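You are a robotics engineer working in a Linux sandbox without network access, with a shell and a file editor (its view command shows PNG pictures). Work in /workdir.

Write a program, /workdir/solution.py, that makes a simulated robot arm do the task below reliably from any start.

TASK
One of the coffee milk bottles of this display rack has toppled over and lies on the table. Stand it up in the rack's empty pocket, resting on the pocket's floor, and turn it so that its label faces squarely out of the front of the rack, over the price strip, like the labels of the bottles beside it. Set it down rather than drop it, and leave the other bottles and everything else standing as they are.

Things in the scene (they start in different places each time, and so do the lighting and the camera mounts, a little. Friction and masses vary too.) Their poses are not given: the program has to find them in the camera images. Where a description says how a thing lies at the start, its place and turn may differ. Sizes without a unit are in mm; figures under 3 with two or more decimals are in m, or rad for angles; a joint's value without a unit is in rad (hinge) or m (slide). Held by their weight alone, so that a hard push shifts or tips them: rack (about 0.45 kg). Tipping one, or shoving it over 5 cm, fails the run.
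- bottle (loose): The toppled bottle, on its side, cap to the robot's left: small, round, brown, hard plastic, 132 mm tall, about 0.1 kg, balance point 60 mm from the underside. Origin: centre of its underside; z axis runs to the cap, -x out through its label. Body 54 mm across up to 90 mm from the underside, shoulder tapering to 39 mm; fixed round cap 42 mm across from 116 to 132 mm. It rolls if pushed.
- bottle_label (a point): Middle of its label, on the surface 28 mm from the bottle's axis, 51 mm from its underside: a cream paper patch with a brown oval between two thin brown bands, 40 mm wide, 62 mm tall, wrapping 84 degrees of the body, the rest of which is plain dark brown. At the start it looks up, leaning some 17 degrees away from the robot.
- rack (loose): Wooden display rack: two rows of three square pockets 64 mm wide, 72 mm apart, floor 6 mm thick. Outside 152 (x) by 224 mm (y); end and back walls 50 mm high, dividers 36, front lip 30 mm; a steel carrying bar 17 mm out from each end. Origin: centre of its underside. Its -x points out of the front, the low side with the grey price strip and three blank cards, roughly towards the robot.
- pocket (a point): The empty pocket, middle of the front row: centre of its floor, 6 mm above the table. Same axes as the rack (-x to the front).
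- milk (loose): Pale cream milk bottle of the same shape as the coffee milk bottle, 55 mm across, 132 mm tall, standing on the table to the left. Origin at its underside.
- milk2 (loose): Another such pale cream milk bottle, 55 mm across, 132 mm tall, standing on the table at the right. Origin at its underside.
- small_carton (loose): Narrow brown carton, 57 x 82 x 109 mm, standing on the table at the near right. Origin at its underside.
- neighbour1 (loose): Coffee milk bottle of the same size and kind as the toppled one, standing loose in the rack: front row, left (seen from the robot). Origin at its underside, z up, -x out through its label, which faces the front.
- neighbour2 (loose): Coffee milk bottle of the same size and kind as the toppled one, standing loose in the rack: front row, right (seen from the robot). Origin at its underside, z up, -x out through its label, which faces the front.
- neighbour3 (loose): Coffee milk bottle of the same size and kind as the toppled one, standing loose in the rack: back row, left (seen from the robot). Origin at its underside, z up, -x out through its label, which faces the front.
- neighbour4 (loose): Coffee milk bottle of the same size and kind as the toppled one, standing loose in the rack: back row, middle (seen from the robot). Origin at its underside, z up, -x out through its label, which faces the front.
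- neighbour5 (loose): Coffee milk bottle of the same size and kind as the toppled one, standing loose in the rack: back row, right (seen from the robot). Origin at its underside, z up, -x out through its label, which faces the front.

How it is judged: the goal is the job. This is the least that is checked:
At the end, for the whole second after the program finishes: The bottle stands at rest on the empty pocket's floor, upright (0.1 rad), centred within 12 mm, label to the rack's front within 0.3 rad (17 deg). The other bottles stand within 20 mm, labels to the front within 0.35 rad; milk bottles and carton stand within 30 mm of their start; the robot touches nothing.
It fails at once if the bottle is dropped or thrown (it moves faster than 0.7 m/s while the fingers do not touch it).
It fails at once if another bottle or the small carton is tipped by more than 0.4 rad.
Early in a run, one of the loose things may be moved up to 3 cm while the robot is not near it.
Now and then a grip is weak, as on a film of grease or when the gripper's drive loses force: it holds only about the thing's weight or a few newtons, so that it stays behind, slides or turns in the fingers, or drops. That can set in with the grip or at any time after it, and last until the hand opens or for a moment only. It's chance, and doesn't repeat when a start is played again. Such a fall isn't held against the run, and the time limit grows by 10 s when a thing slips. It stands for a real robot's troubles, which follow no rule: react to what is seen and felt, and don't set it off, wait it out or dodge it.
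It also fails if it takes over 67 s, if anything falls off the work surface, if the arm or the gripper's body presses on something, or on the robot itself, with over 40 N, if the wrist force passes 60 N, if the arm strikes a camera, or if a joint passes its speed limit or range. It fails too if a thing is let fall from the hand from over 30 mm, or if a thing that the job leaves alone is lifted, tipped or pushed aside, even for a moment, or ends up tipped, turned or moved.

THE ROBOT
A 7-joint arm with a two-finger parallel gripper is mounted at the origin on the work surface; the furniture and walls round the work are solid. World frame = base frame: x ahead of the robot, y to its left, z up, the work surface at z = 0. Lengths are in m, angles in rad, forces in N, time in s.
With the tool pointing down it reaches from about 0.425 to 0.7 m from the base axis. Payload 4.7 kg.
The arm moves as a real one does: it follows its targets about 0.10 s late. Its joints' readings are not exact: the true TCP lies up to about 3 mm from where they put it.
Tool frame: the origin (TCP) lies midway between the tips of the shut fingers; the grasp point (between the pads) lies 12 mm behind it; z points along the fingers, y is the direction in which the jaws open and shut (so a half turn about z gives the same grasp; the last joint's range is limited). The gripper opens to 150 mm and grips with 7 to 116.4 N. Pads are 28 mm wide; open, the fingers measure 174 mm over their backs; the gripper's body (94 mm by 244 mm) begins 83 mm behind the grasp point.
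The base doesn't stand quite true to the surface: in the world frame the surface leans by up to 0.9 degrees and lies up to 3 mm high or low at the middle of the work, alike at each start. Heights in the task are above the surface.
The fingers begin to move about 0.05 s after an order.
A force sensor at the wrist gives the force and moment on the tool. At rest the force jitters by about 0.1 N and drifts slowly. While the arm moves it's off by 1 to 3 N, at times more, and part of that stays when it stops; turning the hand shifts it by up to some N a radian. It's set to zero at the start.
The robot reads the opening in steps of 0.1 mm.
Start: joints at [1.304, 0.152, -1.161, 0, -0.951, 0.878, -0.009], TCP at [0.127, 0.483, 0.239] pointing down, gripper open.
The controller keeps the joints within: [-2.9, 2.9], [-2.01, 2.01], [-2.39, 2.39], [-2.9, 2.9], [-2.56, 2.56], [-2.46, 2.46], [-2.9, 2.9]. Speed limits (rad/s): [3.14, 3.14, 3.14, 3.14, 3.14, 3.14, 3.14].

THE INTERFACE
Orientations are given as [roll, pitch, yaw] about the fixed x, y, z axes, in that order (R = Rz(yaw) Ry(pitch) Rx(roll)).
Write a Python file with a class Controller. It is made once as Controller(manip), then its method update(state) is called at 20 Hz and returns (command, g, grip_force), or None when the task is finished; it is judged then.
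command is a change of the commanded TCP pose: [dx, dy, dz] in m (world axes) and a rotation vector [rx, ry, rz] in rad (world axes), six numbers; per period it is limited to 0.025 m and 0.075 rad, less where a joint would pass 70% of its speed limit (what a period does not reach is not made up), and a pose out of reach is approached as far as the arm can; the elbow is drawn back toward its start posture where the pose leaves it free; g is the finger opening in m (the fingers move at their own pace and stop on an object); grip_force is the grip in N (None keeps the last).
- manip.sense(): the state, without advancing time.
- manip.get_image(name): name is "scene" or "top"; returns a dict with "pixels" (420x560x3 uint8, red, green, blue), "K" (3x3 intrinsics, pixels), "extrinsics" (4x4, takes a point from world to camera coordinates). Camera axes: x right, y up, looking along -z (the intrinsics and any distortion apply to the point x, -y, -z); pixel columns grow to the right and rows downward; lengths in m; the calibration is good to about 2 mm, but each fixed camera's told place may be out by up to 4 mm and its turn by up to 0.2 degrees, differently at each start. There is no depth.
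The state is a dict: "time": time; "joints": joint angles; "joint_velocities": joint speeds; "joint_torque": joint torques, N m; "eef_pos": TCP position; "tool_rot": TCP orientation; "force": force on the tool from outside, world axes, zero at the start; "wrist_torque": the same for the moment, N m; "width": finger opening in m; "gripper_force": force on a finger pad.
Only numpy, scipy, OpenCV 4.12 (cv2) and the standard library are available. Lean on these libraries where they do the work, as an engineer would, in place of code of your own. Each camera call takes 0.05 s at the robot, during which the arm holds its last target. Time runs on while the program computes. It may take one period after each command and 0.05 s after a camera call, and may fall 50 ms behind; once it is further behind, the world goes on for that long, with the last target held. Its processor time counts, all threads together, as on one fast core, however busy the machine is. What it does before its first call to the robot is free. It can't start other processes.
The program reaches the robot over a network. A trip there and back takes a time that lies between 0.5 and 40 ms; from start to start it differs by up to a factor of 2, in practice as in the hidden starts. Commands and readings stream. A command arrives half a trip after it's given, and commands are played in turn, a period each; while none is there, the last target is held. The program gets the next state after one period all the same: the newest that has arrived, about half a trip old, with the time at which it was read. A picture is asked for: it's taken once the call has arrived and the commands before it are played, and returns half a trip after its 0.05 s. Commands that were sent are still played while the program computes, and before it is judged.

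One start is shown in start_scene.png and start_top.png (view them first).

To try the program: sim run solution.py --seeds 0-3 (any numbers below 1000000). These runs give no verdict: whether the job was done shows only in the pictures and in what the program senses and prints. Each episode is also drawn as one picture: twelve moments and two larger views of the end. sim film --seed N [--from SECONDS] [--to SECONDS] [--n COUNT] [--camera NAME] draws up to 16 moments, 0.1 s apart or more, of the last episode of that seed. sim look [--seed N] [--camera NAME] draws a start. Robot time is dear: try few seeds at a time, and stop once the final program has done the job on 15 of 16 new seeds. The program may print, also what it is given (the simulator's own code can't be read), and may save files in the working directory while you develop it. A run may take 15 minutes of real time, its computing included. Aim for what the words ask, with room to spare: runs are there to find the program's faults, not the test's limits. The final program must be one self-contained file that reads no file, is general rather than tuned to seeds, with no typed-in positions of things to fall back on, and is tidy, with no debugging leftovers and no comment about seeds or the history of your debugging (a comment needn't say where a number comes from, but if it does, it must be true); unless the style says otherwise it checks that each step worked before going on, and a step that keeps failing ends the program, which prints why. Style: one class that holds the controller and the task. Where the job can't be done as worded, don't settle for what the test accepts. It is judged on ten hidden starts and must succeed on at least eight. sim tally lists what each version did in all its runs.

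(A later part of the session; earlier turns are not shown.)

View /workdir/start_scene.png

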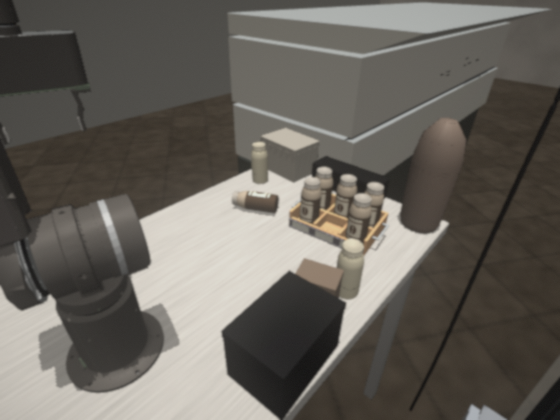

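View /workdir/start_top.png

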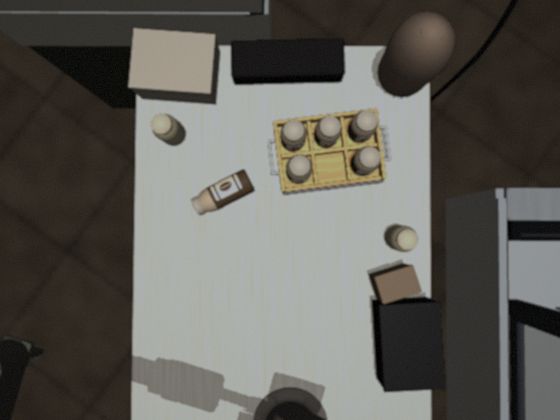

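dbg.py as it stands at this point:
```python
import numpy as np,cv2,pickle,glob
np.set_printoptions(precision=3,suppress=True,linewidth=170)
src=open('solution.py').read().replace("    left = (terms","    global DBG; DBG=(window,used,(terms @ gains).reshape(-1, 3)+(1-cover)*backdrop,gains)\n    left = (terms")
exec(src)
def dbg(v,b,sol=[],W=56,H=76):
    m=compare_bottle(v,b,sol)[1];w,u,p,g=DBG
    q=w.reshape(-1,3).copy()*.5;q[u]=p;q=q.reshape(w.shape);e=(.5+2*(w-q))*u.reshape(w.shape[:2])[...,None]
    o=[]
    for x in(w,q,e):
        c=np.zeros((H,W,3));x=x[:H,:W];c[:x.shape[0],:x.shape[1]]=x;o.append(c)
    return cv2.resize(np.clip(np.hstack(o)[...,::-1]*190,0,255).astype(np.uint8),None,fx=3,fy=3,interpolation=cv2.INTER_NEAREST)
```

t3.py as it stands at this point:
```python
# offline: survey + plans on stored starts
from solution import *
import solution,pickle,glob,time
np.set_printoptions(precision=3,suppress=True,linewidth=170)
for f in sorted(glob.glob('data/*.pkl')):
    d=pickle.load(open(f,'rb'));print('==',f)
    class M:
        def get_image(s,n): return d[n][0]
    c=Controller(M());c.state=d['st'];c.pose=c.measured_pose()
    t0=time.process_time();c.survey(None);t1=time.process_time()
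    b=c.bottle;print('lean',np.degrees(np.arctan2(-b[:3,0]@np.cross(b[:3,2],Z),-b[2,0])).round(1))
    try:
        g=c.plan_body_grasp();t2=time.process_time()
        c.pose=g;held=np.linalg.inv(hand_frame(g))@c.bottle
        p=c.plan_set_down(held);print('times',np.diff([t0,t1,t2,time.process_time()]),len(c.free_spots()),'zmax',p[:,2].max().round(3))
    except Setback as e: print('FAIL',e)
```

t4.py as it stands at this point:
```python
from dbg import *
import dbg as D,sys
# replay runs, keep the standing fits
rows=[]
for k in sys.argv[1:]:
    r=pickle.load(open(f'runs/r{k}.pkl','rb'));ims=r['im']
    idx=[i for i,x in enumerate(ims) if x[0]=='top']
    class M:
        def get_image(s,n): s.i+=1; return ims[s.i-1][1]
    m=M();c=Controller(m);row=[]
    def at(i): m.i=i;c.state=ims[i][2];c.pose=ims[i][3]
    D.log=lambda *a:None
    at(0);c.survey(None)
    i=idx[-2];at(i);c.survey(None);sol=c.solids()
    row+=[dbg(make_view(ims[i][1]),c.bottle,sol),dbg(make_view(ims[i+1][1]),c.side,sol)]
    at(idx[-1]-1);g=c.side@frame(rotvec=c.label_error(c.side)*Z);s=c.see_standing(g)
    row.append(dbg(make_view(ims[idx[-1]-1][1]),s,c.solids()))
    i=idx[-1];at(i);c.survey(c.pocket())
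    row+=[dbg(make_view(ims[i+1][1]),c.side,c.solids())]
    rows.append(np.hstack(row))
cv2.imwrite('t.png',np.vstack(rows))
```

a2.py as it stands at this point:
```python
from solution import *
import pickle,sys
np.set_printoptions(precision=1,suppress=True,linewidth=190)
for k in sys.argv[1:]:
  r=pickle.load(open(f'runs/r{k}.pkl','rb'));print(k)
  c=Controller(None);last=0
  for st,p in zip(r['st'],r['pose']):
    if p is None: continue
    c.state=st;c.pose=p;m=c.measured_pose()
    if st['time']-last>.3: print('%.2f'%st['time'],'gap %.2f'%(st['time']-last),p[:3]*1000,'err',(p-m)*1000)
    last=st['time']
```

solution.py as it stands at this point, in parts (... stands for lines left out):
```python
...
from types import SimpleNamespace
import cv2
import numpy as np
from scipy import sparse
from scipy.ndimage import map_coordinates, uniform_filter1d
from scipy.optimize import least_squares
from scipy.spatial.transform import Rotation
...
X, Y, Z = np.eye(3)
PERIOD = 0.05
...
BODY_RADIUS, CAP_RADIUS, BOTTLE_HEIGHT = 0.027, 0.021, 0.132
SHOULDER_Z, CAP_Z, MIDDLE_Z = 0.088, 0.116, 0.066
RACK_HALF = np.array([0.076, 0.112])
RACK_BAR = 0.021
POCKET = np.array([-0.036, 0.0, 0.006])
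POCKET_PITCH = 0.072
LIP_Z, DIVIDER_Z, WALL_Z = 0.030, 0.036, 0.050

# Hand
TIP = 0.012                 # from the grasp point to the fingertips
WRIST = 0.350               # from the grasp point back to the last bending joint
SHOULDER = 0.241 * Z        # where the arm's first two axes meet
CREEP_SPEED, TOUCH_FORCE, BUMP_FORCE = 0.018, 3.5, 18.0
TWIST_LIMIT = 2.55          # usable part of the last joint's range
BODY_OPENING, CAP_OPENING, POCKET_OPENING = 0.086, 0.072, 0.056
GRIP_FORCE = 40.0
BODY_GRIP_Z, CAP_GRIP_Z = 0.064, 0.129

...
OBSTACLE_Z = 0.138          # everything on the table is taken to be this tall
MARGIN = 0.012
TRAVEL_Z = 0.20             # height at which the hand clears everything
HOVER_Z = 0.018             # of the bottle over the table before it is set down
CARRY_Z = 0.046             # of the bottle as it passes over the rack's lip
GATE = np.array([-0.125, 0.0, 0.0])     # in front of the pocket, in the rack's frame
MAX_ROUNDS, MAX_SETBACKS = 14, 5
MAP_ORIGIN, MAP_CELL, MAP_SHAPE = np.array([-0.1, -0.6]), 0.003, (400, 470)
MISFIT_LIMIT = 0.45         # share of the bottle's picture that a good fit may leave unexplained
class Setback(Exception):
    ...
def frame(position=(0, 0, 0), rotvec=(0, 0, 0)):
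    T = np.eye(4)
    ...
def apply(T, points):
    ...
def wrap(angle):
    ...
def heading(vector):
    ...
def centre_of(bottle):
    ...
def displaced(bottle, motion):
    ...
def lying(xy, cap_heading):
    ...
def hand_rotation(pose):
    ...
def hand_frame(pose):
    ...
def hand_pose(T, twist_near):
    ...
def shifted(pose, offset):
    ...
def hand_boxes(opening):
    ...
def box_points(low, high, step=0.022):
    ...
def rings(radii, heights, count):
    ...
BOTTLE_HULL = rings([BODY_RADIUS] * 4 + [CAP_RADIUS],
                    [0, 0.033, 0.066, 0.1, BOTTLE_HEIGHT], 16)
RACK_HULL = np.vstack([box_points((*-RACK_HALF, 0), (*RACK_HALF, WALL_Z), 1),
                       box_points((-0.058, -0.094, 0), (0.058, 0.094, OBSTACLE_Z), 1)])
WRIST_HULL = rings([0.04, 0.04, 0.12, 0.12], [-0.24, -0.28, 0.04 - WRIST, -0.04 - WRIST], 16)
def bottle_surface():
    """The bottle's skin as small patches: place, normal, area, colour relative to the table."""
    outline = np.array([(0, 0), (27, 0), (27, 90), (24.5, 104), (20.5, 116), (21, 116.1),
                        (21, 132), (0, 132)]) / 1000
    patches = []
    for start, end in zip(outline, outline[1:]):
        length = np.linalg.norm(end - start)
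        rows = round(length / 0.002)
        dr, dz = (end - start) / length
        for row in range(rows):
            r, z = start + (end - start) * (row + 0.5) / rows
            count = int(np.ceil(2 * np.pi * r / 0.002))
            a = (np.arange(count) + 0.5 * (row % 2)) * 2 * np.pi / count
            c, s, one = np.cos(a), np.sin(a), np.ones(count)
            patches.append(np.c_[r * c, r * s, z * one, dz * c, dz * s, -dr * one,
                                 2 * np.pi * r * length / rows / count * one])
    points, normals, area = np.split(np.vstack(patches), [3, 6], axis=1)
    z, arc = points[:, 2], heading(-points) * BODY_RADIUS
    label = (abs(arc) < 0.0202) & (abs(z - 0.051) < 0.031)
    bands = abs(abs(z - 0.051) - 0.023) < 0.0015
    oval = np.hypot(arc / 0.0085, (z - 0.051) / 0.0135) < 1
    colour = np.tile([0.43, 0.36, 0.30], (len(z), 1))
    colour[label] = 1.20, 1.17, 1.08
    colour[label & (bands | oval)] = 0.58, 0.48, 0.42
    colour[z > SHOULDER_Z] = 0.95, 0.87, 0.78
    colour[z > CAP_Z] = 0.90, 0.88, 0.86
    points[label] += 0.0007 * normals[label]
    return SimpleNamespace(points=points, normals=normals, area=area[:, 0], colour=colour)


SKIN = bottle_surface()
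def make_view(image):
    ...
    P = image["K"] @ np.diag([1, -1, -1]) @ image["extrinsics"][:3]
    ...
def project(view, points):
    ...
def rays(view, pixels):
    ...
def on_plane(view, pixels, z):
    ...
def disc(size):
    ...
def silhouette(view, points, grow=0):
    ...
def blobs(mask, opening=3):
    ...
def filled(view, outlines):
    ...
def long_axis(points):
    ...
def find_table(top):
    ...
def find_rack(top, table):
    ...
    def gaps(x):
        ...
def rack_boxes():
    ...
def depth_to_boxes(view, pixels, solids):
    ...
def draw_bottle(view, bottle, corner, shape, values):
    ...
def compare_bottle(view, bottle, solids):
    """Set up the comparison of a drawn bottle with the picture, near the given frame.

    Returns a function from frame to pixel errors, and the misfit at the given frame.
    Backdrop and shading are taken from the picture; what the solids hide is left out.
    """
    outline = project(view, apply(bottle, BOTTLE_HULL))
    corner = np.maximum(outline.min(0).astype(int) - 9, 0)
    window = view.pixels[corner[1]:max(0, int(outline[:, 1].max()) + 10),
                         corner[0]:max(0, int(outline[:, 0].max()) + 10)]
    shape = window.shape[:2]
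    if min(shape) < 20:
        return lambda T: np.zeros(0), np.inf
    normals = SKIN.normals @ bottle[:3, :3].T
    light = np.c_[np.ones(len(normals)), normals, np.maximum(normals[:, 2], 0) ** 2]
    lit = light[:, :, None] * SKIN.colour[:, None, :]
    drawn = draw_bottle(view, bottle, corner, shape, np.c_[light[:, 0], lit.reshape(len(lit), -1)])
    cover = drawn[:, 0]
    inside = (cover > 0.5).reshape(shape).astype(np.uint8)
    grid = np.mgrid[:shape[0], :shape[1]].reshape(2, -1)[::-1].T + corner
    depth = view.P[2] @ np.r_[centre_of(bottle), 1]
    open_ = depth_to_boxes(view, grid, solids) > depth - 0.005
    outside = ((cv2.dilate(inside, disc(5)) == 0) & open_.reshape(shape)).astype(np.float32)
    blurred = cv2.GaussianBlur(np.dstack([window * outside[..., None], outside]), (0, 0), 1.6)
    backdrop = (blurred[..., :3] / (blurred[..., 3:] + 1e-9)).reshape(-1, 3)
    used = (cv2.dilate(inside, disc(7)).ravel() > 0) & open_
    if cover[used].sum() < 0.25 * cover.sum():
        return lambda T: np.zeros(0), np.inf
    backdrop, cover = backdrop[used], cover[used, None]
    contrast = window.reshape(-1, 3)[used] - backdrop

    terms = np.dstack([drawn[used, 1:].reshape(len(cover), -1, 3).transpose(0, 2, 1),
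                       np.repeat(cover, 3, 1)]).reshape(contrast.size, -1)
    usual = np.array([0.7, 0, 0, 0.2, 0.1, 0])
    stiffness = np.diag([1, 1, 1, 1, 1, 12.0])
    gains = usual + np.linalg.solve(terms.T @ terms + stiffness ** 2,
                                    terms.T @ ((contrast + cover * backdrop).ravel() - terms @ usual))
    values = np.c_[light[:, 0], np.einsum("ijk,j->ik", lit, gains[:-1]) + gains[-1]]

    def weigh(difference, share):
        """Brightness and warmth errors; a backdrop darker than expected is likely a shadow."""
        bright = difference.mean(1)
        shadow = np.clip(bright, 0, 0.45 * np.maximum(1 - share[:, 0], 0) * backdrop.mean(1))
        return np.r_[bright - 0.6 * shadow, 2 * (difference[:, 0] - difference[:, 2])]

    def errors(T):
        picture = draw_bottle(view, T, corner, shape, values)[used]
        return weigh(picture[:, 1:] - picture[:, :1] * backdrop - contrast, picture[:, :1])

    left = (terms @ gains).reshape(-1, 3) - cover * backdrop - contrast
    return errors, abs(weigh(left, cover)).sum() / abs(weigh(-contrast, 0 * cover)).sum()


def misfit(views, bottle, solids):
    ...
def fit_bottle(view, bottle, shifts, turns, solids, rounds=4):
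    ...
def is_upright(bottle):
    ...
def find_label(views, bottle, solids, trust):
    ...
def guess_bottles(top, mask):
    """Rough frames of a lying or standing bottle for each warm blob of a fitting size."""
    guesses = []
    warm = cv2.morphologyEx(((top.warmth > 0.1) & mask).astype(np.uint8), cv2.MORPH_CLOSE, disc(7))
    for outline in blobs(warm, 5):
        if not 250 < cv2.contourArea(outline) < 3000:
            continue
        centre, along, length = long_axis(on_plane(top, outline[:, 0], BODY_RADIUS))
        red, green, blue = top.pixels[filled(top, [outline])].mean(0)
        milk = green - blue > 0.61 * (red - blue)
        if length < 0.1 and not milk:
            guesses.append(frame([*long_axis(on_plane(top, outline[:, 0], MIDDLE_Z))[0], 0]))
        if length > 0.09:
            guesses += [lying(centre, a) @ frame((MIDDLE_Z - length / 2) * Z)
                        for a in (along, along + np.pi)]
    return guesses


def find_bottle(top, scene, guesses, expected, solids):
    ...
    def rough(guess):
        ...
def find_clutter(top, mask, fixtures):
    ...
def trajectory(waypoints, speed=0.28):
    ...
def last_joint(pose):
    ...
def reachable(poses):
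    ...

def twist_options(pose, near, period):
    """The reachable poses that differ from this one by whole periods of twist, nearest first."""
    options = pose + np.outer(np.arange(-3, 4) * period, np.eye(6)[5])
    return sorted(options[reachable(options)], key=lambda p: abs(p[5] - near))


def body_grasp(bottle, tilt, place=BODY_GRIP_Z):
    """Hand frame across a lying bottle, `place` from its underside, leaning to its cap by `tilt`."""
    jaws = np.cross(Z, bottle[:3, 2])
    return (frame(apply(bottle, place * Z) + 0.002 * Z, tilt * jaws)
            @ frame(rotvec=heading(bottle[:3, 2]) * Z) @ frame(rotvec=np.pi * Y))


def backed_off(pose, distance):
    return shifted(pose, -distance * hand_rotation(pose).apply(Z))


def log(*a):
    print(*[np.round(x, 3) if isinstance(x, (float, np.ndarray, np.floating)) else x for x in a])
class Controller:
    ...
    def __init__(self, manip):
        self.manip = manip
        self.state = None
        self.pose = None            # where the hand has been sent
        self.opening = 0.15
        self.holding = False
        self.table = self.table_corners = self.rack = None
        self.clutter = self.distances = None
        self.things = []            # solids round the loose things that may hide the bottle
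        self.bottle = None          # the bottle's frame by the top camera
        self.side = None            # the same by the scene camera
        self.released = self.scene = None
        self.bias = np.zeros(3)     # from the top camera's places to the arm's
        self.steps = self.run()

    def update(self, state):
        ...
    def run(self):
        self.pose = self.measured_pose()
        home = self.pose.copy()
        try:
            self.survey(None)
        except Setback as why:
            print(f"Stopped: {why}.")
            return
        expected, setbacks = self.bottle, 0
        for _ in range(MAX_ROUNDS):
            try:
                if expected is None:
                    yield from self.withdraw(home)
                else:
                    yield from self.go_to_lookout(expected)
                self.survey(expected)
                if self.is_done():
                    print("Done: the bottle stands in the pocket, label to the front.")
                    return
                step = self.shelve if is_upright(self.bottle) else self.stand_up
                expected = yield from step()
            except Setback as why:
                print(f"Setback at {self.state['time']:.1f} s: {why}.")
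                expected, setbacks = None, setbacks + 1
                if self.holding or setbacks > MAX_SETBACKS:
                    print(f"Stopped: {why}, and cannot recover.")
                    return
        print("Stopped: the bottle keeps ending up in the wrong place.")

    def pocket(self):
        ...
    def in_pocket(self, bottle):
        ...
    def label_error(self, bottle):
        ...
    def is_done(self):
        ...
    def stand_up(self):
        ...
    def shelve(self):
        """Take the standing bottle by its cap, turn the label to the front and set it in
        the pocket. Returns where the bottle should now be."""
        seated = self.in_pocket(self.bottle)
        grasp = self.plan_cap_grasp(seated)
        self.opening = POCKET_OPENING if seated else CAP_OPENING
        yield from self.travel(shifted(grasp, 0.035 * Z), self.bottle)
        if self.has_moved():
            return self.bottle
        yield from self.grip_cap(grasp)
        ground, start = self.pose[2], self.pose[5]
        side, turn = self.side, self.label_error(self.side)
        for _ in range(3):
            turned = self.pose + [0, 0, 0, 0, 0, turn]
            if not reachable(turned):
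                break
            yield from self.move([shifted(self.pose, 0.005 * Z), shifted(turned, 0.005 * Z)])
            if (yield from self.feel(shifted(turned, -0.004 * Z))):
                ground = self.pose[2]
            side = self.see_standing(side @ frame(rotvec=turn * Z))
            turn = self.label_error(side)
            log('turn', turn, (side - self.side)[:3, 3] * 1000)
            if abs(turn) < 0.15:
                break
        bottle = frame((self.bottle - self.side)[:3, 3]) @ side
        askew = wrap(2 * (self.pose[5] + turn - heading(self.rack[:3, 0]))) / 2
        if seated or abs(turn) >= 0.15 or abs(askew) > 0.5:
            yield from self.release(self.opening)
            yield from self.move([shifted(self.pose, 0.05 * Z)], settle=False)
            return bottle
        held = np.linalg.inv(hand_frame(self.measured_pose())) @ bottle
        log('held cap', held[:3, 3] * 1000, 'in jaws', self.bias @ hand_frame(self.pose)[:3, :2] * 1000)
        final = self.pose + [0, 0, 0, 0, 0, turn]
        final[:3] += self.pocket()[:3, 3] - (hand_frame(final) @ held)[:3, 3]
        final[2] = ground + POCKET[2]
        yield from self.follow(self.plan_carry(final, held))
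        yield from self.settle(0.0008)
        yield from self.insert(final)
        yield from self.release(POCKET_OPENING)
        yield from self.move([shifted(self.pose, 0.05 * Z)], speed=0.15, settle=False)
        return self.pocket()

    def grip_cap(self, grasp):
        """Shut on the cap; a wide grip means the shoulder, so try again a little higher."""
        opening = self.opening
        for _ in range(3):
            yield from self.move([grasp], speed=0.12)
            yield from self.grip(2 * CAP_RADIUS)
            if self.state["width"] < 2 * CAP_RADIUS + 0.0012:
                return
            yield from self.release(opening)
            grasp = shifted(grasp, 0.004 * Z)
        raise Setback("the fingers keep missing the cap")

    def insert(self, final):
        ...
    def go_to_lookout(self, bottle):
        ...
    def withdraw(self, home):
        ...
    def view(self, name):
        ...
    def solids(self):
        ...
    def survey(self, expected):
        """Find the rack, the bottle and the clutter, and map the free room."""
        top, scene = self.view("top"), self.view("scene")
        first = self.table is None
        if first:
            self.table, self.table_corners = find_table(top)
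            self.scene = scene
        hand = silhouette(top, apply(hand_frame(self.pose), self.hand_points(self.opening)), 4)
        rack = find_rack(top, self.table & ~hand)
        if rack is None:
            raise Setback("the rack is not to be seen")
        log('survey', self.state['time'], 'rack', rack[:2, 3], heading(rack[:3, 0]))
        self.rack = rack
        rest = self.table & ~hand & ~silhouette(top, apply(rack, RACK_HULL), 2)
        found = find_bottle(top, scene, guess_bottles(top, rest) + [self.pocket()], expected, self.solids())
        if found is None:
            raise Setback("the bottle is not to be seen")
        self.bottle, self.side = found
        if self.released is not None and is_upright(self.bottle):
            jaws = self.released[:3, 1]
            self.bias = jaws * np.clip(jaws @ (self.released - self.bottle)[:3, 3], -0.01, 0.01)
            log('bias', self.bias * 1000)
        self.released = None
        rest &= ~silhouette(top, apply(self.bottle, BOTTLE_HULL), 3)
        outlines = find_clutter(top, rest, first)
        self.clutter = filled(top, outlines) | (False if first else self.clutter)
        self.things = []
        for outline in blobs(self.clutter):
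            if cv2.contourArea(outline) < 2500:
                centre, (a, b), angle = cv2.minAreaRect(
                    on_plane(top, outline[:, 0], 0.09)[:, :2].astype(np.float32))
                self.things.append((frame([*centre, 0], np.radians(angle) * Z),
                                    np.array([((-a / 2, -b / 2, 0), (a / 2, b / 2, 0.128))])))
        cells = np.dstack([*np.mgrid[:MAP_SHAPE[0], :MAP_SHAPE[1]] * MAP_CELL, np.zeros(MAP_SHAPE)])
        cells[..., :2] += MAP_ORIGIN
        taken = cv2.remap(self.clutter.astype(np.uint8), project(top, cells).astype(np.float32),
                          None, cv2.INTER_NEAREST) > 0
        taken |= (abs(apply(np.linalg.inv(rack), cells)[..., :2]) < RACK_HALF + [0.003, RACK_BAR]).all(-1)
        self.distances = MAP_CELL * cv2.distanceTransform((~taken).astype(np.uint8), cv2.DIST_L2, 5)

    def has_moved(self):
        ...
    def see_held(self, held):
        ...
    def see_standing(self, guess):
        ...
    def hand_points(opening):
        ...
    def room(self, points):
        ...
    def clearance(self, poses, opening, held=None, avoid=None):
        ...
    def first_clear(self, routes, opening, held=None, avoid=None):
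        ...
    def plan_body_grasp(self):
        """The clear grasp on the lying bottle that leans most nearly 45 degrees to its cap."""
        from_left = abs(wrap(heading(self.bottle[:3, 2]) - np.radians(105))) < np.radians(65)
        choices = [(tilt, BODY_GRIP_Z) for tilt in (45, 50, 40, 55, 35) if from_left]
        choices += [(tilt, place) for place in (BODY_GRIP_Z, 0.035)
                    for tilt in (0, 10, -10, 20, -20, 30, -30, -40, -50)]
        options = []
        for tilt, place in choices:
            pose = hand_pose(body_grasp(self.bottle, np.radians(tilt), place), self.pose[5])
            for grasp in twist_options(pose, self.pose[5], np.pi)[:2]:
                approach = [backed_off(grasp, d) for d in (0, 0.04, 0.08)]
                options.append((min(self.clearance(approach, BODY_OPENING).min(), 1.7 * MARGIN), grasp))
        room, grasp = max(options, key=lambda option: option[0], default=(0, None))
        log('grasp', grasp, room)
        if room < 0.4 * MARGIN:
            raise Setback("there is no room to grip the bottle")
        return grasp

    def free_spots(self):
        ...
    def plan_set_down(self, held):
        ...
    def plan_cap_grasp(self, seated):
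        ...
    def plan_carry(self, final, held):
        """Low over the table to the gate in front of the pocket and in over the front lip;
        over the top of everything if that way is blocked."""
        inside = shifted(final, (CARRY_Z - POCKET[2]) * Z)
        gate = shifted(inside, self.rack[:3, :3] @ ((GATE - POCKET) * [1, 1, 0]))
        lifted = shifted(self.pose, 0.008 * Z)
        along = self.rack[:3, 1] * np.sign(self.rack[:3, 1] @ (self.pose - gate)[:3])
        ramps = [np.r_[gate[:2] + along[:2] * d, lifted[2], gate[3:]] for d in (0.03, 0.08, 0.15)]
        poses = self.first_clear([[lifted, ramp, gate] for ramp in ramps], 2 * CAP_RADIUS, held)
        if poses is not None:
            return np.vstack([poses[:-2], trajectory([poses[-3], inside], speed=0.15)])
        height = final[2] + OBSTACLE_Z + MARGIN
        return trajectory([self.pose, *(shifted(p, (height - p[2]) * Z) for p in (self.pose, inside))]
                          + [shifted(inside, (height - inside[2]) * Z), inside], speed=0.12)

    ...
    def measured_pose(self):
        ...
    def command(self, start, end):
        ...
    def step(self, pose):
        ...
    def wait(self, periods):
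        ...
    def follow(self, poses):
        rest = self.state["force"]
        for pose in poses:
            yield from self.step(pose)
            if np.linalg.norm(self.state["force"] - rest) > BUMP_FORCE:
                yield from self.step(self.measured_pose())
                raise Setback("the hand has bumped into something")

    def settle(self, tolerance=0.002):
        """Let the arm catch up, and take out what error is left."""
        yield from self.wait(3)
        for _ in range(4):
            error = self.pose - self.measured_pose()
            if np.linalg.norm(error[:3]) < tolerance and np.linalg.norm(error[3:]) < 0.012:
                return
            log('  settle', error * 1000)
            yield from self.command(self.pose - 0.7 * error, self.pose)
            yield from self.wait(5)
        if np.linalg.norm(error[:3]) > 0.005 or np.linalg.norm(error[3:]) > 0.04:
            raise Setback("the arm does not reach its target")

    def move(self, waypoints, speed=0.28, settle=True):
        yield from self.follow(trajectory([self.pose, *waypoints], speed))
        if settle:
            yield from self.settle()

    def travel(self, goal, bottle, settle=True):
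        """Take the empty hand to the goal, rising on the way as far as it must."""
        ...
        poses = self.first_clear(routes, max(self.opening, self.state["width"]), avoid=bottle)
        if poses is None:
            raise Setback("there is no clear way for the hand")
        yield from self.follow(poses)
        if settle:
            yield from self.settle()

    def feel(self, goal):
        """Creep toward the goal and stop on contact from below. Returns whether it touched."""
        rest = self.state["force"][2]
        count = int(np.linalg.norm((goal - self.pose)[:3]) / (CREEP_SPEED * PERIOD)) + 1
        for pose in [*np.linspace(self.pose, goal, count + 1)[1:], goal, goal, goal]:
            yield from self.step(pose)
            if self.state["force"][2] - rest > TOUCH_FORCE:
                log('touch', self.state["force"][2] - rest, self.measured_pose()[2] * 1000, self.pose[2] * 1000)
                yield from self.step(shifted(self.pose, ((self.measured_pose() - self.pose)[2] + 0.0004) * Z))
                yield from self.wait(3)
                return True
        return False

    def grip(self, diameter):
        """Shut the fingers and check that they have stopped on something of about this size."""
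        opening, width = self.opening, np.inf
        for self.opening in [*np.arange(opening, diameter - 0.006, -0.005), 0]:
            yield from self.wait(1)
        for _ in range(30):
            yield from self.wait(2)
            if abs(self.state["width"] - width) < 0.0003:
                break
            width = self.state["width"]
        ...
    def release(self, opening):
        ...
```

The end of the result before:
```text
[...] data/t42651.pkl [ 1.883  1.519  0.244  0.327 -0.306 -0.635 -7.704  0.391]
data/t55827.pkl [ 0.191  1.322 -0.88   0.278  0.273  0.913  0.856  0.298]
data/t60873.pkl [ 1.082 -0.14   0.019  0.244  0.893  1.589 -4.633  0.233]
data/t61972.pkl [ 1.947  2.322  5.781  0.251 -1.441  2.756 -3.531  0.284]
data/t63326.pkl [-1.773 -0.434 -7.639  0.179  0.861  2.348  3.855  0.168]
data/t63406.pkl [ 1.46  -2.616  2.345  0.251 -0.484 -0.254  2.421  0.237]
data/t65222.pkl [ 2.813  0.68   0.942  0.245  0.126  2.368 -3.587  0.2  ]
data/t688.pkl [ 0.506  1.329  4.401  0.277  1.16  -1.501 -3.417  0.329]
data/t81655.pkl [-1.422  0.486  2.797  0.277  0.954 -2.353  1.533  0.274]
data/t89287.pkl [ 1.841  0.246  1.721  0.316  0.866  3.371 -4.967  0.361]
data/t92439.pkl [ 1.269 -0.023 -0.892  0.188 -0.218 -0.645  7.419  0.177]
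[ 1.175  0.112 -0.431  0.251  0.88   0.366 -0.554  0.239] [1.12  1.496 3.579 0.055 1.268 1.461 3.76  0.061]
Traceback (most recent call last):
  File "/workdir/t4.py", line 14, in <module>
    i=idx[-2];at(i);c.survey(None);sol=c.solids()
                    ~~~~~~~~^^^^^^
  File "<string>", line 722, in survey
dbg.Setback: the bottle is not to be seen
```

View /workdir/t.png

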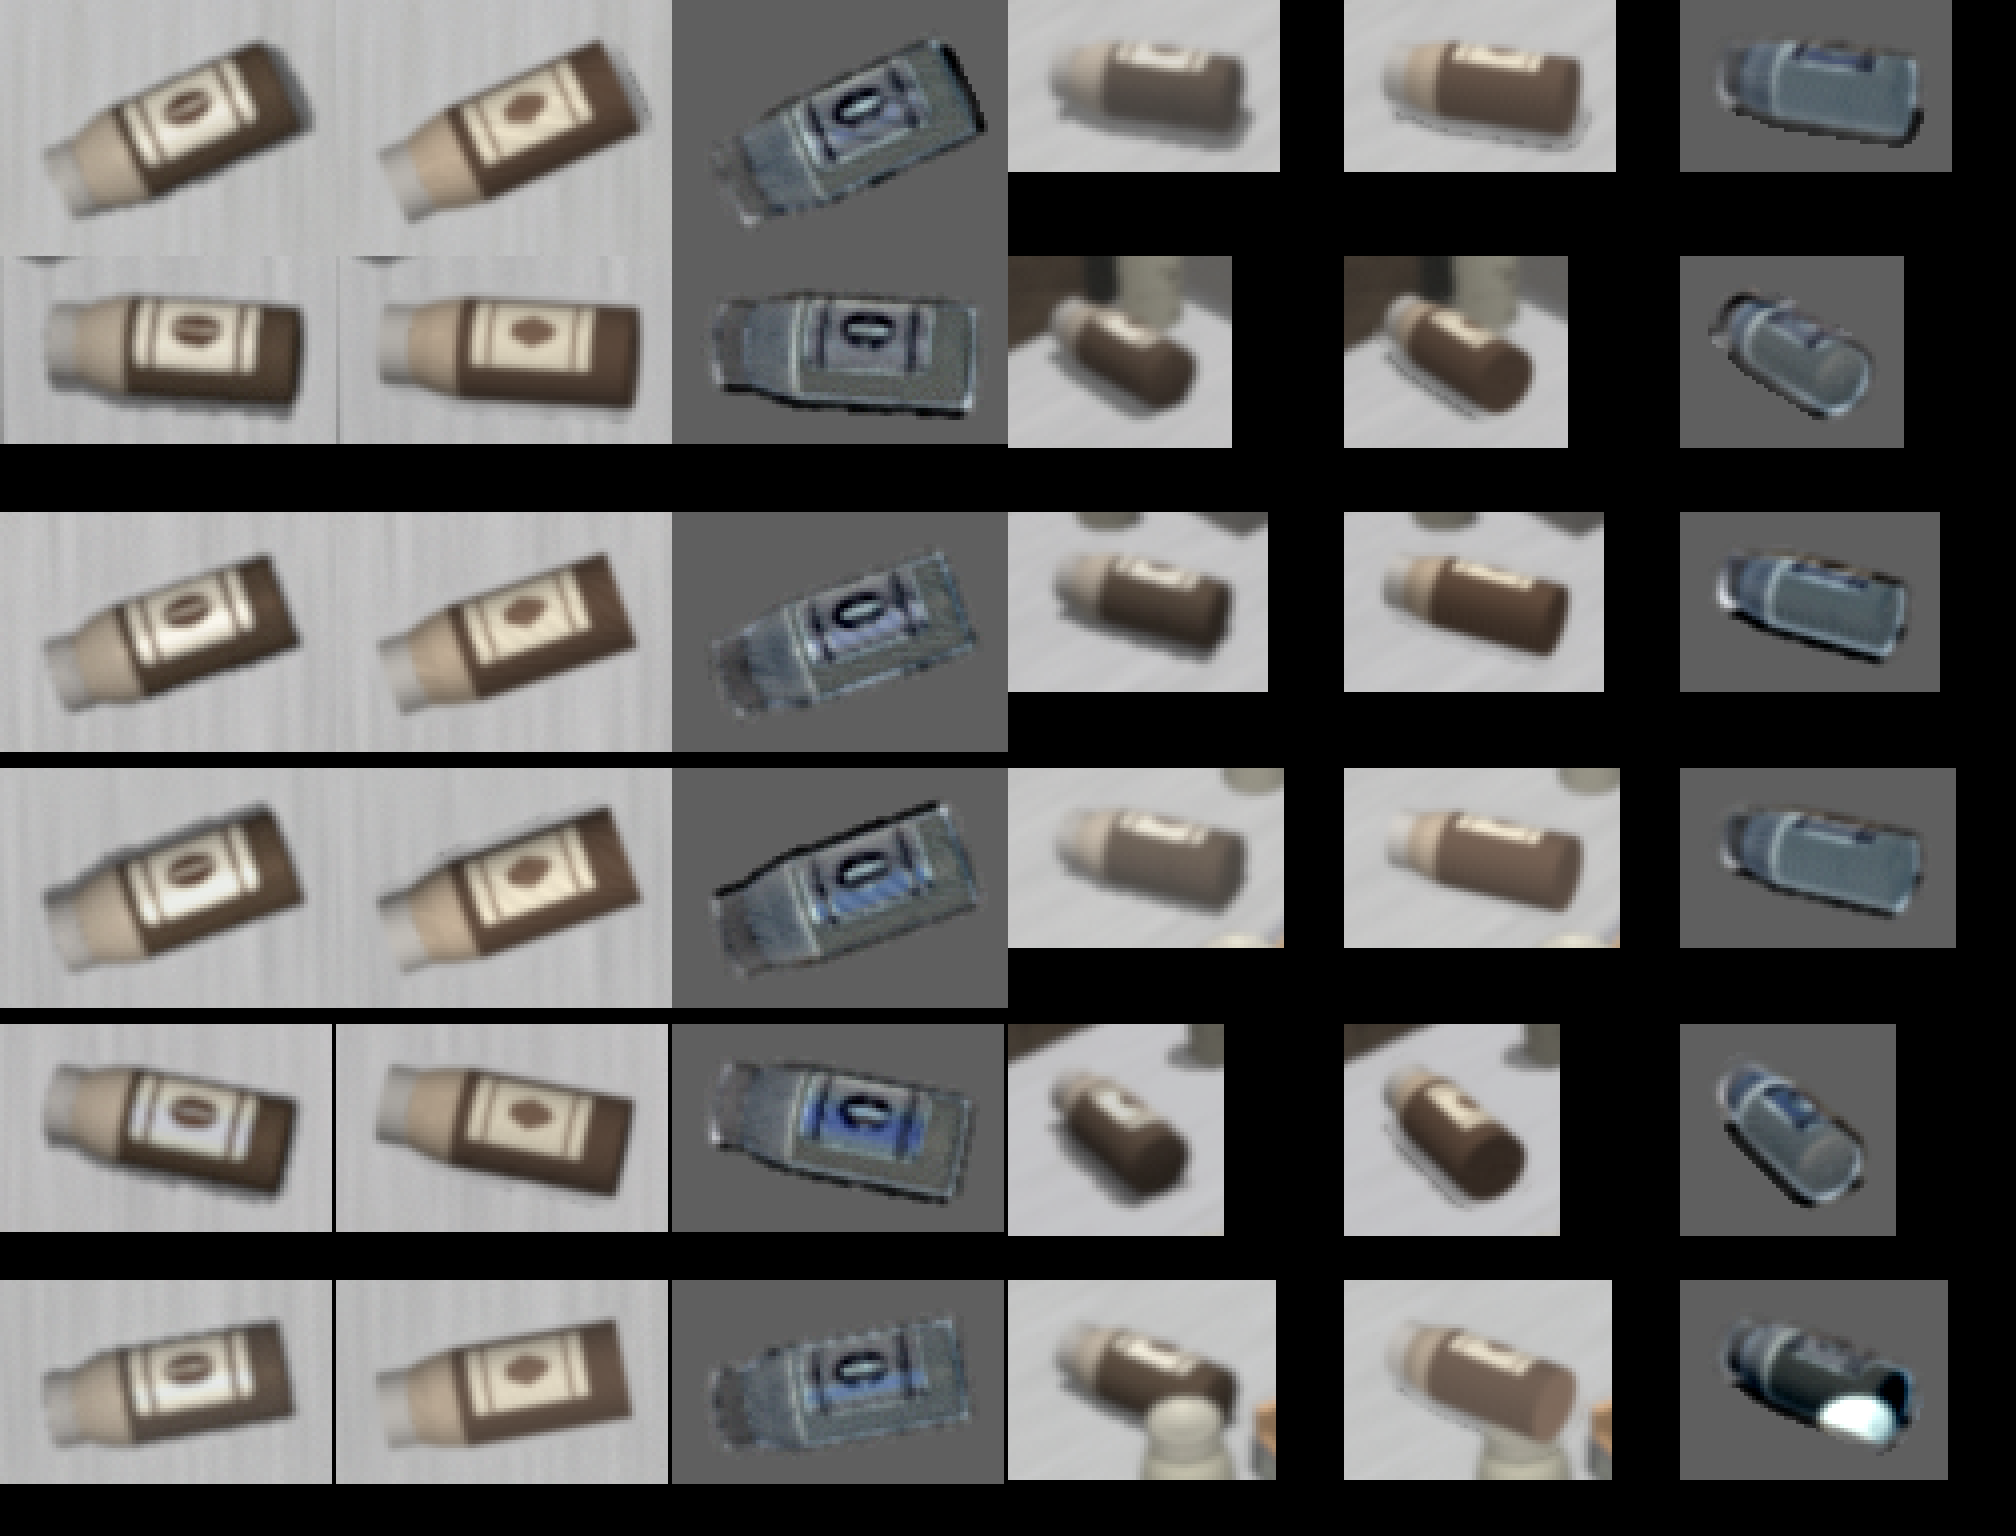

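```bash
cd /workdir; python3 - <<'E'
s=open('t4.py').read()
s=s.replace("    i=idx[-2];at(i);c.survey(None)","""    i=idx[-2];at(i);top=make_view(ims[i][1])
    warm = cv2.morphologyEx(((top.warmth > 0.1) & c.table).astype(np.uint8), cv2.MORPH_CLOSE, disc(7))
    for o in blobs(warm,5):
        ce,al,le=long_axis(on_plane(top,o[:,0],.066));R,G,B=top.pixels[filled(top,[o])].mean(0)
        print(ce,cv2.contourArea(o),round(le,3),round((G-B)/(R-B),2),round(R-B,2))
    D.log=print
    c.survey(frame([*ims[i+3][3][:2],0],-.7*Z))""")
open('t4.py','w').write(s)
E
python3 t4.py 76363 85239 39534 52798 32450
```

View /workdir/t.png

```text
[ 0.597 -0.091] 6605.5 0.225 0.49 0.26
[ 0.759 -0.235] 2144.5 0.107 0.39 0.07
[ 0.356 -0.172] 1233.5 0.093 0.46 0.14
[0.658 0.269] 667.5 0.076 0.81 0.09
[ 0.451 -0.239] 563.0 0.064 0.8 0.1
survey 21.1333 rack [ 0.6   -0.093] -0.2919791146404604
cand [0.464 0.056 0.066] True 0.14907163345787175 0.1858789498663973 [-1.729 -0.514  0.   ]
standing 0.18691087768665873
survey 36.175 rack [ 0.6   -0.093] -0.2923435344370236
cand [ 0.564 -0.086  0.072] True 0.20805376834947528 0.167177873356394 [-2.849 -0.923  0.   ]
[ 0.579 -0.062] 7010.5 0.226 0.56 0.26
[ 0.754 -0.23 ] 2139.5 0.107 0.37 0.05
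[ 0.343 -0.191] 1290.0 0.087 0.47 0.13
[0.644 0.302] 750.0 0.083 0.8 0.09
[ 0.423 -0.178] 558.0 0.064 0.79 0.09
[0.431 0.124] 75.0 0.039 0.56 0.09
survey 34.4083 rack [ 0.581 -0.063] 0.2684384767147672
cand [0.439 0.142 0.066] True 0.15047381066650908 0.17700247073157538 [ 2.882 -5.583  0.   ]
standing 0.11960267557901029
survey 49.9083 rack [ 0.581 -0.063] 0.26884790889462945
cand [ 0.546 -0.074  0.072] True 0.15543948213598693 0.15668912582872596 [ 3.489 -6.993  0.   ]
[0.565 0.024] 7136.0 0.225 0.55 0.23
[ 0.76  -0.235] 2069.0 0.108 0.37 0.07
[ 0.357 -0.207] 1172.0 0.096 0.47 0.14
[0.637 0.246] 565.0 0.069 0.78 0.08
[ 0.448 -0.204] 500.0 0.059 0.78 0.1
survey 19.3583 rack [0.568 0.024] -0.24502710404823347
cand [0.406 0.099 0.066] True 0.17321861320109733 0.16286365914015252 [-6.975  0.694  0.   ]
standing 0.13945987241225785
survey 33.7917 rack [0.568 0.024] -0.24516924351608266
cand [0.532 0.032 0.072] True 0.17101659517823248 0.18396001654265937 [-8.388 -0.807  0.   ]
[ 0.589 -0.153] 6119.5 0.227 0.54 0.29
[ 0.758 -0.239] 2099.5 0.108 0.37 0.06
[ 0.353 -0.18 ] 1196.5 0.088 0.48 0.13
[0.643 0.267] 660.5 0.077 0.78 0.09
[ 0.457 -0.23 ] 570.0 0.065 0.78 0.09
survey 25.9167 rack [ 0.592 -0.156] 0.05115592987692528
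cand [0.46  0.055 0.066] True 0.15463190474893046 0.20342076136158752 [-0.623  4.375  0.   ]
standing 0.1297760989116463
survey 41.075 rack [ 0.592 -0.156] 0.050619080098105826
cand [ 0.556 -0.159  0.072] True 0.20017148787216424 0.2126850651903982 [-1.594  4.968  0.   ]
[ 0.555 -0.081] 6574.5 0.224 0.57 0.25
[ 0.752 -0.235] 2115.5 0.106 0.38 0.06
[ 0.339 -0.095] 1168.5 0.083 0.45 0.15
[0.625 0.246] 574.5 0.065 0.79 0.09
[ 0.411 -0.232] 557.0 0.06 0.78 0.09
survey 18.4917 rack [ 0.557 -0.082] -0.2549975743430276
cand [0.396 0.1   0.066] True 0.16576445079581004 0.18626524262559066 [ 0.044 -0.62   0.   ]
standing 0.1633681623631232
survey 32.625 rack [ 0.557 -0.082] -0.25513126292506627
cand [ 0.523 -0.077  0.072] True 0.20737063474224404 0.18928359286499707 [ 1.451 -1.297  0.   ]
```

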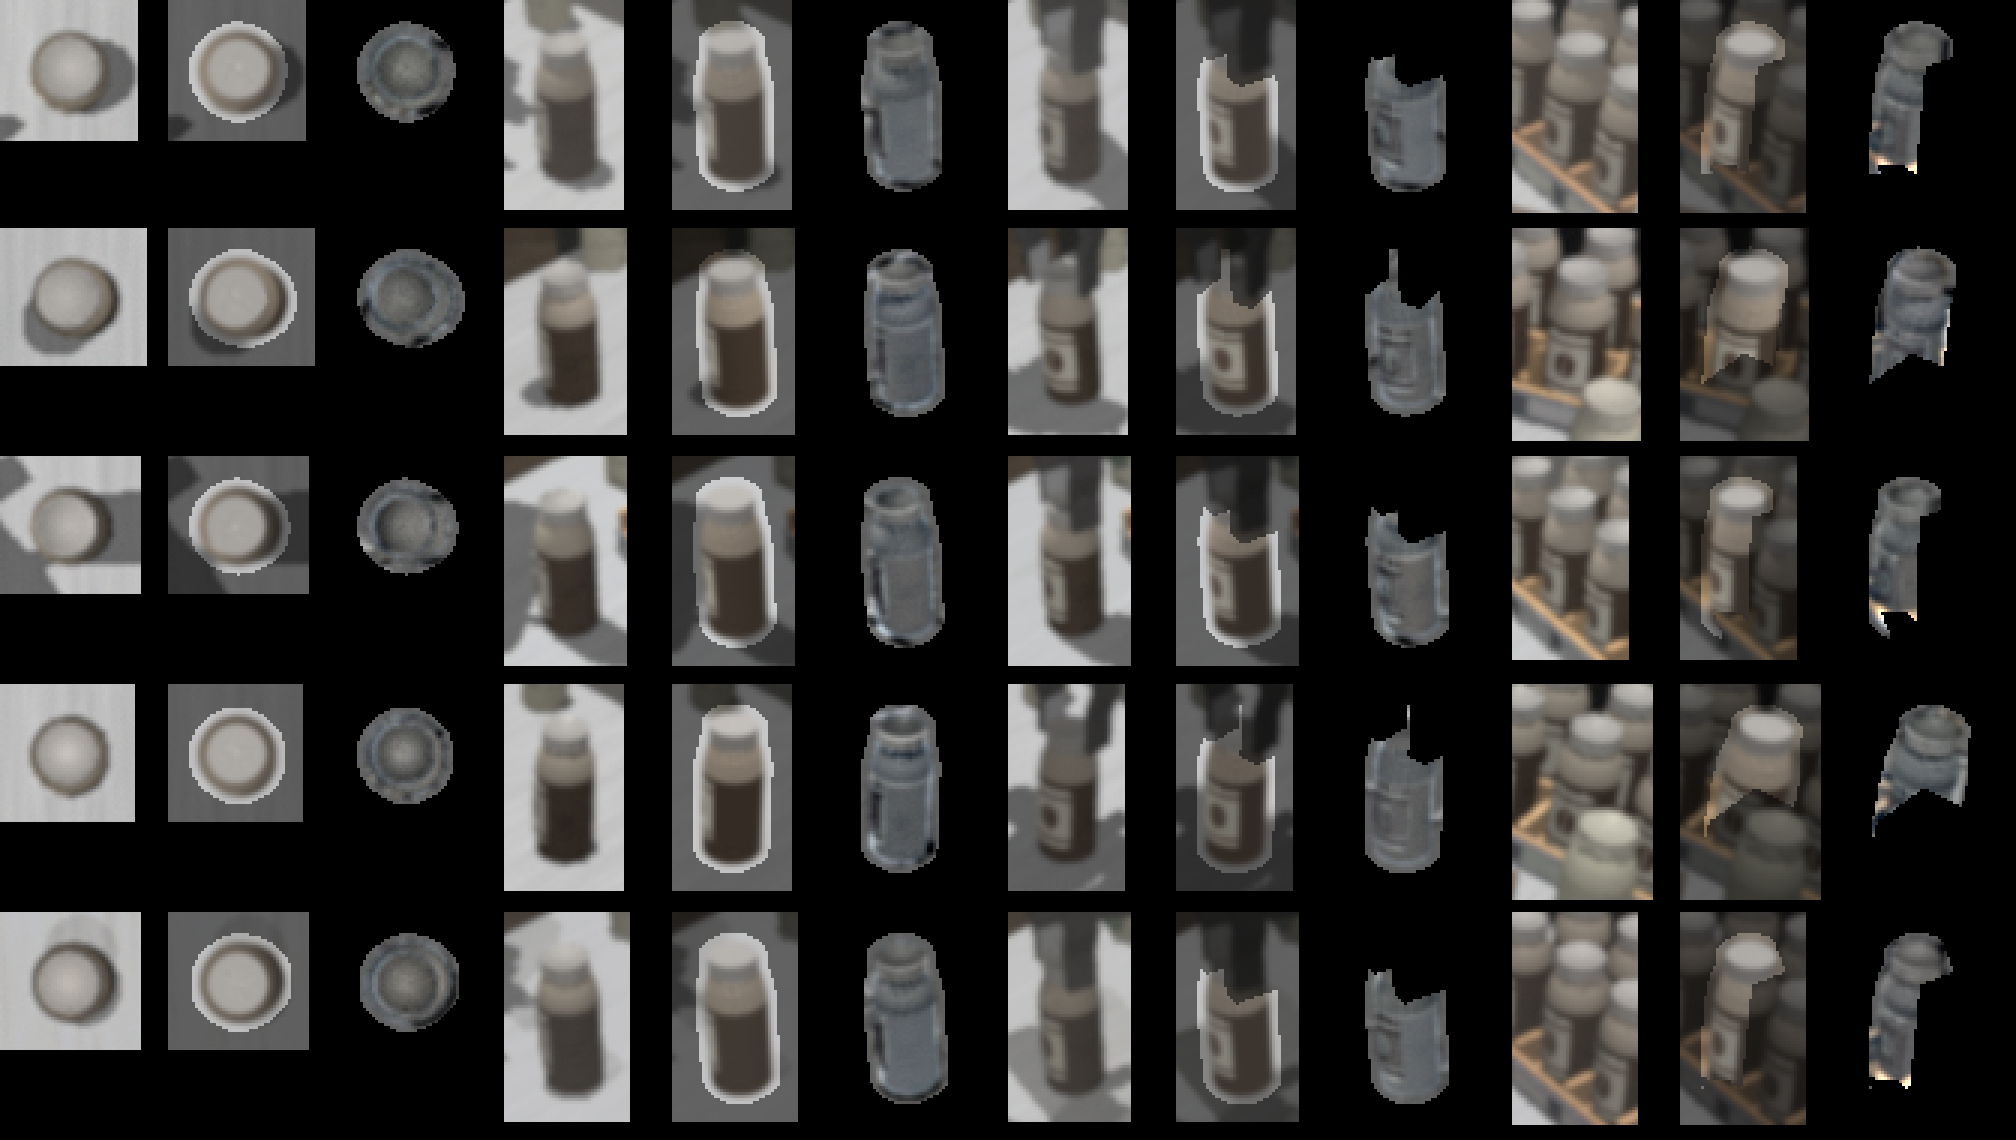

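```bash
cd /workdir; python3 - <<'E'
s=open('solution.py').read()
def rep(a,b,n=1):
    global s
    assert s.count(a)>=1,a
    s=s.replace(a,b)
def between(a,b,new):
    global s
    i=s.index(a);j=s.index(b,i);s=s[:i]+new+s[j:]
between("    def settle(self","    def move(",'''    def settle(self, tolerance=0.002):
        """Wait for the arm, whose joints stick and then creep in, and make up any lost motion."""
        for _ in range(3):
            for _ in range(8):
                yield from self.wait(2)
                error = self.pose - self.measured_pose()
                if np.linalg.norm(error[:3]) < tolerance and np.linalg.norm(error[3:]) < 0.012:
                    return
            log('  settle', error * 1000)
            if np.linalg.norm(error[:3]) < 0.007 and np.linalg.norm(error[3:]) < 0.03:
                return
            yield from self.command(self.pose - error, self.pose)
        raise Setback("the arm does not reach its target")

''')
between("    def feel(self","    def grip(",'''    def feel(self, goal):
        """Creep down to the goal and stop on contact from below. Returns whether it touched."""
        rest, way = self.state["force"][2], goal - self.pose
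        length = np.linalg.norm(way[:3])
        touched = False
        for _ in range(int((length + 0.008) / (CREEP_SPEED * PERIOD))):
            yield from self.step(self.pose + way / length * CREEP_SPEED * PERIOD)
            height = self.measured_pose()[2]
            touched = self.state["force"][2] - rest > TOUCH_FORCE
            if touched or height < goal[2] + 0.0005:
                break
        log('touch', touched, self.state["force"][2] - rest, height * 1000, self.pose[2] * 1000)
        stop = height + 0.0004 if touched else goal[2]
        yield from self.step(self.pose + way * (stop - self.pose[2]) / way[2])
        yield from self.wait(3)
        return touched

''')
rep("        self.pose = self.measured_pose()\n        home","        self.pose = np.r_[START_TCP + TIP * Z, 0, 0, self.measured_pose()[5]]\n        home")
rep("SHOULDER = 0.241","START_TCP = np.array([0.127, 0.483, 0.239])     # the arm's first target, pointing down\nSHOULDER = 0.241")
between("    for outline in blobs(warm, 5):","        if not 250","""    for outline in map(cv2.convexHull, blobs(warm, 1)):
""")
rep("((top.warmth > 0.1) & mask)","((top.warmth > 0.085) & mask)")
rep("milk = green - blue > 0.61 * (red - blue)","milk = green - blue > 0.61 * (red - blue) and top.warmth[inside].mean() > 0.12")
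rep("        red, green, blue = top.pixels[filled(top, [outline])].mean(0)","        inside = filled(top, [outline])\n        red, green, blue = top.pixels[inside].mean(0)")
rep("long_axis(on_plane(top, outline[:, 0], MIDDLE_Z))[0], 0]))","long_axis(on_plane(top, outline[:, 0], MIDDLE_Z))[0], 0]))")
rep("    return SimpleNamespace(points=points, normals=normals,","""    shaded = normals + (z > CAP_Z)[:, None] * (points - (CAP_Z + 0.002) * Z) * 35
    shaded /= np.linalg.norm(shaded, axis=1, keepdims=True)    # the cap is lit as if domed
    return SimpleNamespace(points=points, normals=normals, shaded=shaded,""")
rep("normals = SKIN.normals @ bottle","normals = SKIN.shaded @ bottle")
# grasp roll
between("def body_grasp(","def backed_off",'''def body_grasp(bottle, tilt, place=BODY_GRIP_Z, roll=0.0):
    """Hand frame across a lying bottle, `place` from its underside, leaning toward its cap
    by `tilt` and rolled about its axis by `roll`."""
    axis = bottle[:3, 2]
    return (frame(apply(bottle, place * Z) + (0.002 + 0.015 * abs(roll)) * Z, roll * axis)
            @ frame(rotvec=tilt * np.cross(Z, axis)) @ frame(rotvec=heading(axis) * Z)
            @ frame(rotvec=np.pi * Y))


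''')
between("        choices = [(tilt","            for grasp in twist",'''        choices = [(tilt, BODY_GRIP_Z, 0) for tilt in (45, 50, 40, 55, 35) if from_left]
        choices += [(tilt, place, roll) for roll in (0, 0.2, -0.2) for place in (BODY_GRIP_Z, 0.035)
                    for tilt in (0, 10, -10, 20, -20, 30, -30, -40, -50)]
        options = []
        for tilt, place, roll in choices:
            pose = hand_pose(body_grasp(self.bottle, np.radians(tilt), place, roll), self.pose[5])
''')
rep('''                options.append((min(self.clearance(approach, BODY_OPENING).min(), 1.7 * MARGIN), grasp))
        room, grasp = max(options, key=lambda option: option[0], default=(0, None))
''','''                options.append((self.clearance(approach, BODY_OPENING).min(), grasp))
                if options[-1][0] > 1.7 * MARGIN:
                    log('grasp', grasp, options[-1][0])
                    return grasp
        room, grasp = max(options, key=lambda option: option[0], default=(0, None))
''')
# cap
rep('''        yield from self.grip_cap(grasp)
        ground, start = self.pose[2], self.pose[5]
        side, turn = self.side, self.label_error(self.side)
''','''        yield from self.move([grasp], speed=0.12)
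        before = fit_bottle(self.view("scene"), self.side, [X, Y], [], self.solids())
        yield from self.grip_cap()
        ground = self.pose[2]
        side, turn = before, self.label_error(before)
''')
rep('''            yield from self.move([shifted(self.pose, 0.005 * Z), shifted(turned, 0.005 * Z)])
            if (yield from self.feel(shifted(turned, -0.004 * Z))):''','''            yield from self.move([shifted(p, 0.008 * Z) for p in (self.pose, turned)], speed=0.04)
            if (yield from self.feel(shifted(turned, -0.005 * Z))):''')
rep("(side - self.side)[:3, 3] * 1000)","(side - before)[:3, 3] * 1000, (before - self.side)[:3, 3] * 1000)")
rep("        bottle = frame((self.bottle - self.side)[:3, 3]) @ side\n","        bottle = frame((self.bottle - before)[:3, 3]) @ side\n")
rep("def grip_cap(self, grasp)","def grip_cap(self)")
rep('''            yield from self.move([grasp], speed=0.12)
            yield from self.grip(2 * CAP''','''            yield from self.grip(2 * CAP''')
rep("            grasp = shifted(grasp, 0.004 * Z)\n","            yield from self.move([shifted(self.pose, 0.004 * Z)])\n")
rep('''        yield from self.follow(self.plan_carry(final, held))''','''        yield from self.move([shifted(self.pose, 0.010 * Z)], settle=False)
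        yield from self.follow(self.plan_carry(final, held))''')
rep("        lifted = shifted(self.pose, 0.008 * Z)\n","")
rep("lifted[2], gate[3:]]","self.pose[2], gate[3:]]")
rep("[[lifted, ramp, gate] for","[[ramp, gate] for")
rep("self.settle(0.0008)","self.settle(0.001)")
rep("        self.things = []\n        for outline","        log('clutter', [(int(cv2.contourArea(o)), *o[:, 0].mean(0).round().tolist()) for o in blobs(self.clutter) if cv2.contourArea(o) < 2500])\n        self.things = []\n        for outline")
open('solution.py','w').write(s)
E
cat > t6.py <<'E'
# replay every survey with no expectation
import dbg as D,sys,time
from dbg import *
for k in sys.argv[1:]:
    r=pickle.load(open(f'runs/r{k}.pkl','rb'));ims=r['im'];print('==',k)
    class M:
        def get_image(s,n): s.i+=1; return ims[s.i-1][1]
    m=M();c=Controller(m)
    D.log=lambda *a: print('   ',*[np.round(x,3) for x in a[1:]]) if a[0]=='cand' else None
    for i in [i for i,x in enumerate(ims) if x[0]=='top']:
        m.i=i;c.state=ims[i][2];c.pose=ims[i][3];t=time.process_time();print(round(c.state['time'],1))
        try:c.survey(None)
        except Setback as e: print('FAIL',e)
E
OMP_NUM_THREADS=1 python3 t6.py 76363 85239 39534 52798 32450;  OMP_NUM_THREADS=1 python3 t3.py | grep -e cand -e FAIL -e grasp | paste - -
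```

```text
== 76363
0.0
cand [0.456 0.107 0.027] False 0.111 0.248 [-2.877 -0.879  0.   ]	grasp [ 0.457  0.105  0.029 -0.712 -0.332  2.007] 0.075
cand [0.553 0.249 0.027] False 0.092 0.183 [ 1.297 -6.793  0.   ]	grasp [ 0.553  0.247  0.029  0.174 -0.014  1.49 ] 0.021
cand [0.541 0.128 0.027] False 0.115 0.198 [-4.948  0.56   0.   ]	grasp [0.541 0.126 0.029 0.    0.    1.889] 0.047
cand [0.382 0.266 0.027] False 0.13 0.191 [-9.254 -2.31   0.   ]	grasp [ 0.382  0.264  0.029 -0.785 -0.03   1.61 ] 0.115
cand [0.434 0.253 0.027] False 0.201 0.205 [-3.682 -2.755  0.   ]	grasp [ 0.434  0.251  0.029 -0.779 -0.101  1.7  ] 0.068
cand [0.387 0.275 0.027] False 0.177 0.234 [-3.69  -2.847  0.   ]	grasp [ 0.388  0.273  0.029 -0.777 -0.113  1.715] 0.124
cand [0.423 0.192 0.027] False 0.094 0.284 [0.023 1.507 0.   ]	grasp [ 0.424  0.19   0.029 -0.77  -0.156  1.771] 0.076
cand [0.647 0.276 0.066] True 0.259 0.29 [0.995 3.583 0.   ]	grasp [0.647 0.276 0.069 0.    0.    2.942] 0.016
cand [0.568 0.252 0.027] False 0.12 0.243 [-0.733 -8.284  0.   ]	grasp [ 0.569  0.251  0.029 -0.84  -0.464  2.076] 0.005
cand [0.526 0.117 0.027] False 0.186 0.387 [-9.217 -3.393 -0.   ]	grasp [0.527 0.115 0.029 0.    0.    1.657] 0.059
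cand [0.396 0.195 0.027] False 0.217 0.336 [ 0.251 -0.638  0.   ]	grasp [ 0.396  0.193  0.029 -0.781 -0.084  1.678] 0.095
cand [0.449 0.122 0.027] False 0.132 0.272 [-7.055 -3.224  0.   ]	grasp [ 0.45   0.12   0.029 -0.778 -0.109  1.71 ] 0.08
cand [0.47  0.128 0.027] False 0.123 0.229 [-1.303 -1.863 -0.   ]	grasp [ 0.471  0.126  0.029 -0.746 -0.247  1.891] 0.041
cand [0.402 0.273 0.027] False 0.154 0.292 [-4.154 -8.645  0.   ]	grasp [ 0.403  0.272  0.029 -0.621 -0.481  2.23 ] 0.181
cand [0.441 0.115 0.027] False 0.119 0.532 [-8.918 -6.263  0.   ]	grasp [ 0.441  0.113  0.029 -0.775 -0.126  1.732] 0.065
cand [0.554 0.231 0.027] False 0.096 0.301 [-4.283  1.324  0.   ]	grasp [0.554 0.229 0.029 0.682 0.148 1.785] 0.025
cand [0.394 0.273 0.027] False 0.109 0.16 [-6.158 -1.701  0.   ]	grasp [ 0.394  0.271  0.029 -0.737 -0.272  1.924] 0.143
cand [0.527 0.217 0.027] False 0.161 0.241 [-7.708  2.488  0.   ]	grasp [ 0.527  0.215  0.029  0.509 -0.123  1.334] 0.032
cand [0.392 0.214 0.027] False 0.117 0.216 [ 1.18  -1.265  0.   ]	grasp [ 0.392  0.212  0.029 -0.785 -0.015  1.589] 0.077
cand [0.522 0.117 0.027] False 0.107 0.184 [-1.475 -1.658 -0.   ]	grasp [0.523 0.115 0.029 0.322 0.135 1.969] 0.032
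cand [0.753 0.273 0.027] False 0.23 1.911 [-1.781 -3.338  0.   ]	grasp [0.753 0.275 0.029 0.349 0.001 1.575] 0.0
FAIL there is no room to grip the bottle	cand [0.454 0.173 0.027] False 0.157 0.24 [1.351 2.795 0.   ]
grasp [0.453 0.171 0.029 0.    0.    1.375] 0.04	cand [0.438 0.199 0.027] False 0.119 0.177 [-0.615  1.004  0.   ]
grasp [ 0.439  0.197  0.029 -0.736 -0.274  1.927] 0.062	cand [0.572 0.177 0.027] False 0.094 0.202 [-0.472  3.228  0.   ]
grasp [ 0.565  0.147  0.029  0.    -0.     1.341] 0.022	
Traceback (most recent call last):
numpy._core._exceptions._UFuncOutputCastingError: Cannot cast ufunc 'multiply' output from dtype('float64') to dtype('bool') with casting rule 'same_kind'

During handling of the above exception, another exception occurred:

Traceback (most recent call last):
  File "/workdir/t6.py", line 12, in <module>
    try:c.survey(None)
        ~~~~~~~~^^^^^^
  File "<string>", line 728, in survey
  File "<string>", line 444, in find_bottle
  File "/workdir/t6.py", line 9, in <lambda>
    D.log=lambda *a: print('   ',*[np.round(x,3) for x in a[1:]]) if a[0]=='cand' else None
                                   ~~~~~~~~^^^^^
numpy._core._exceptions._UFuncOutputCastingError: Cannot cast ufunc 'multiply' output from dtype('float64') to dtype('bool') with casting rule 'same_kind'
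```

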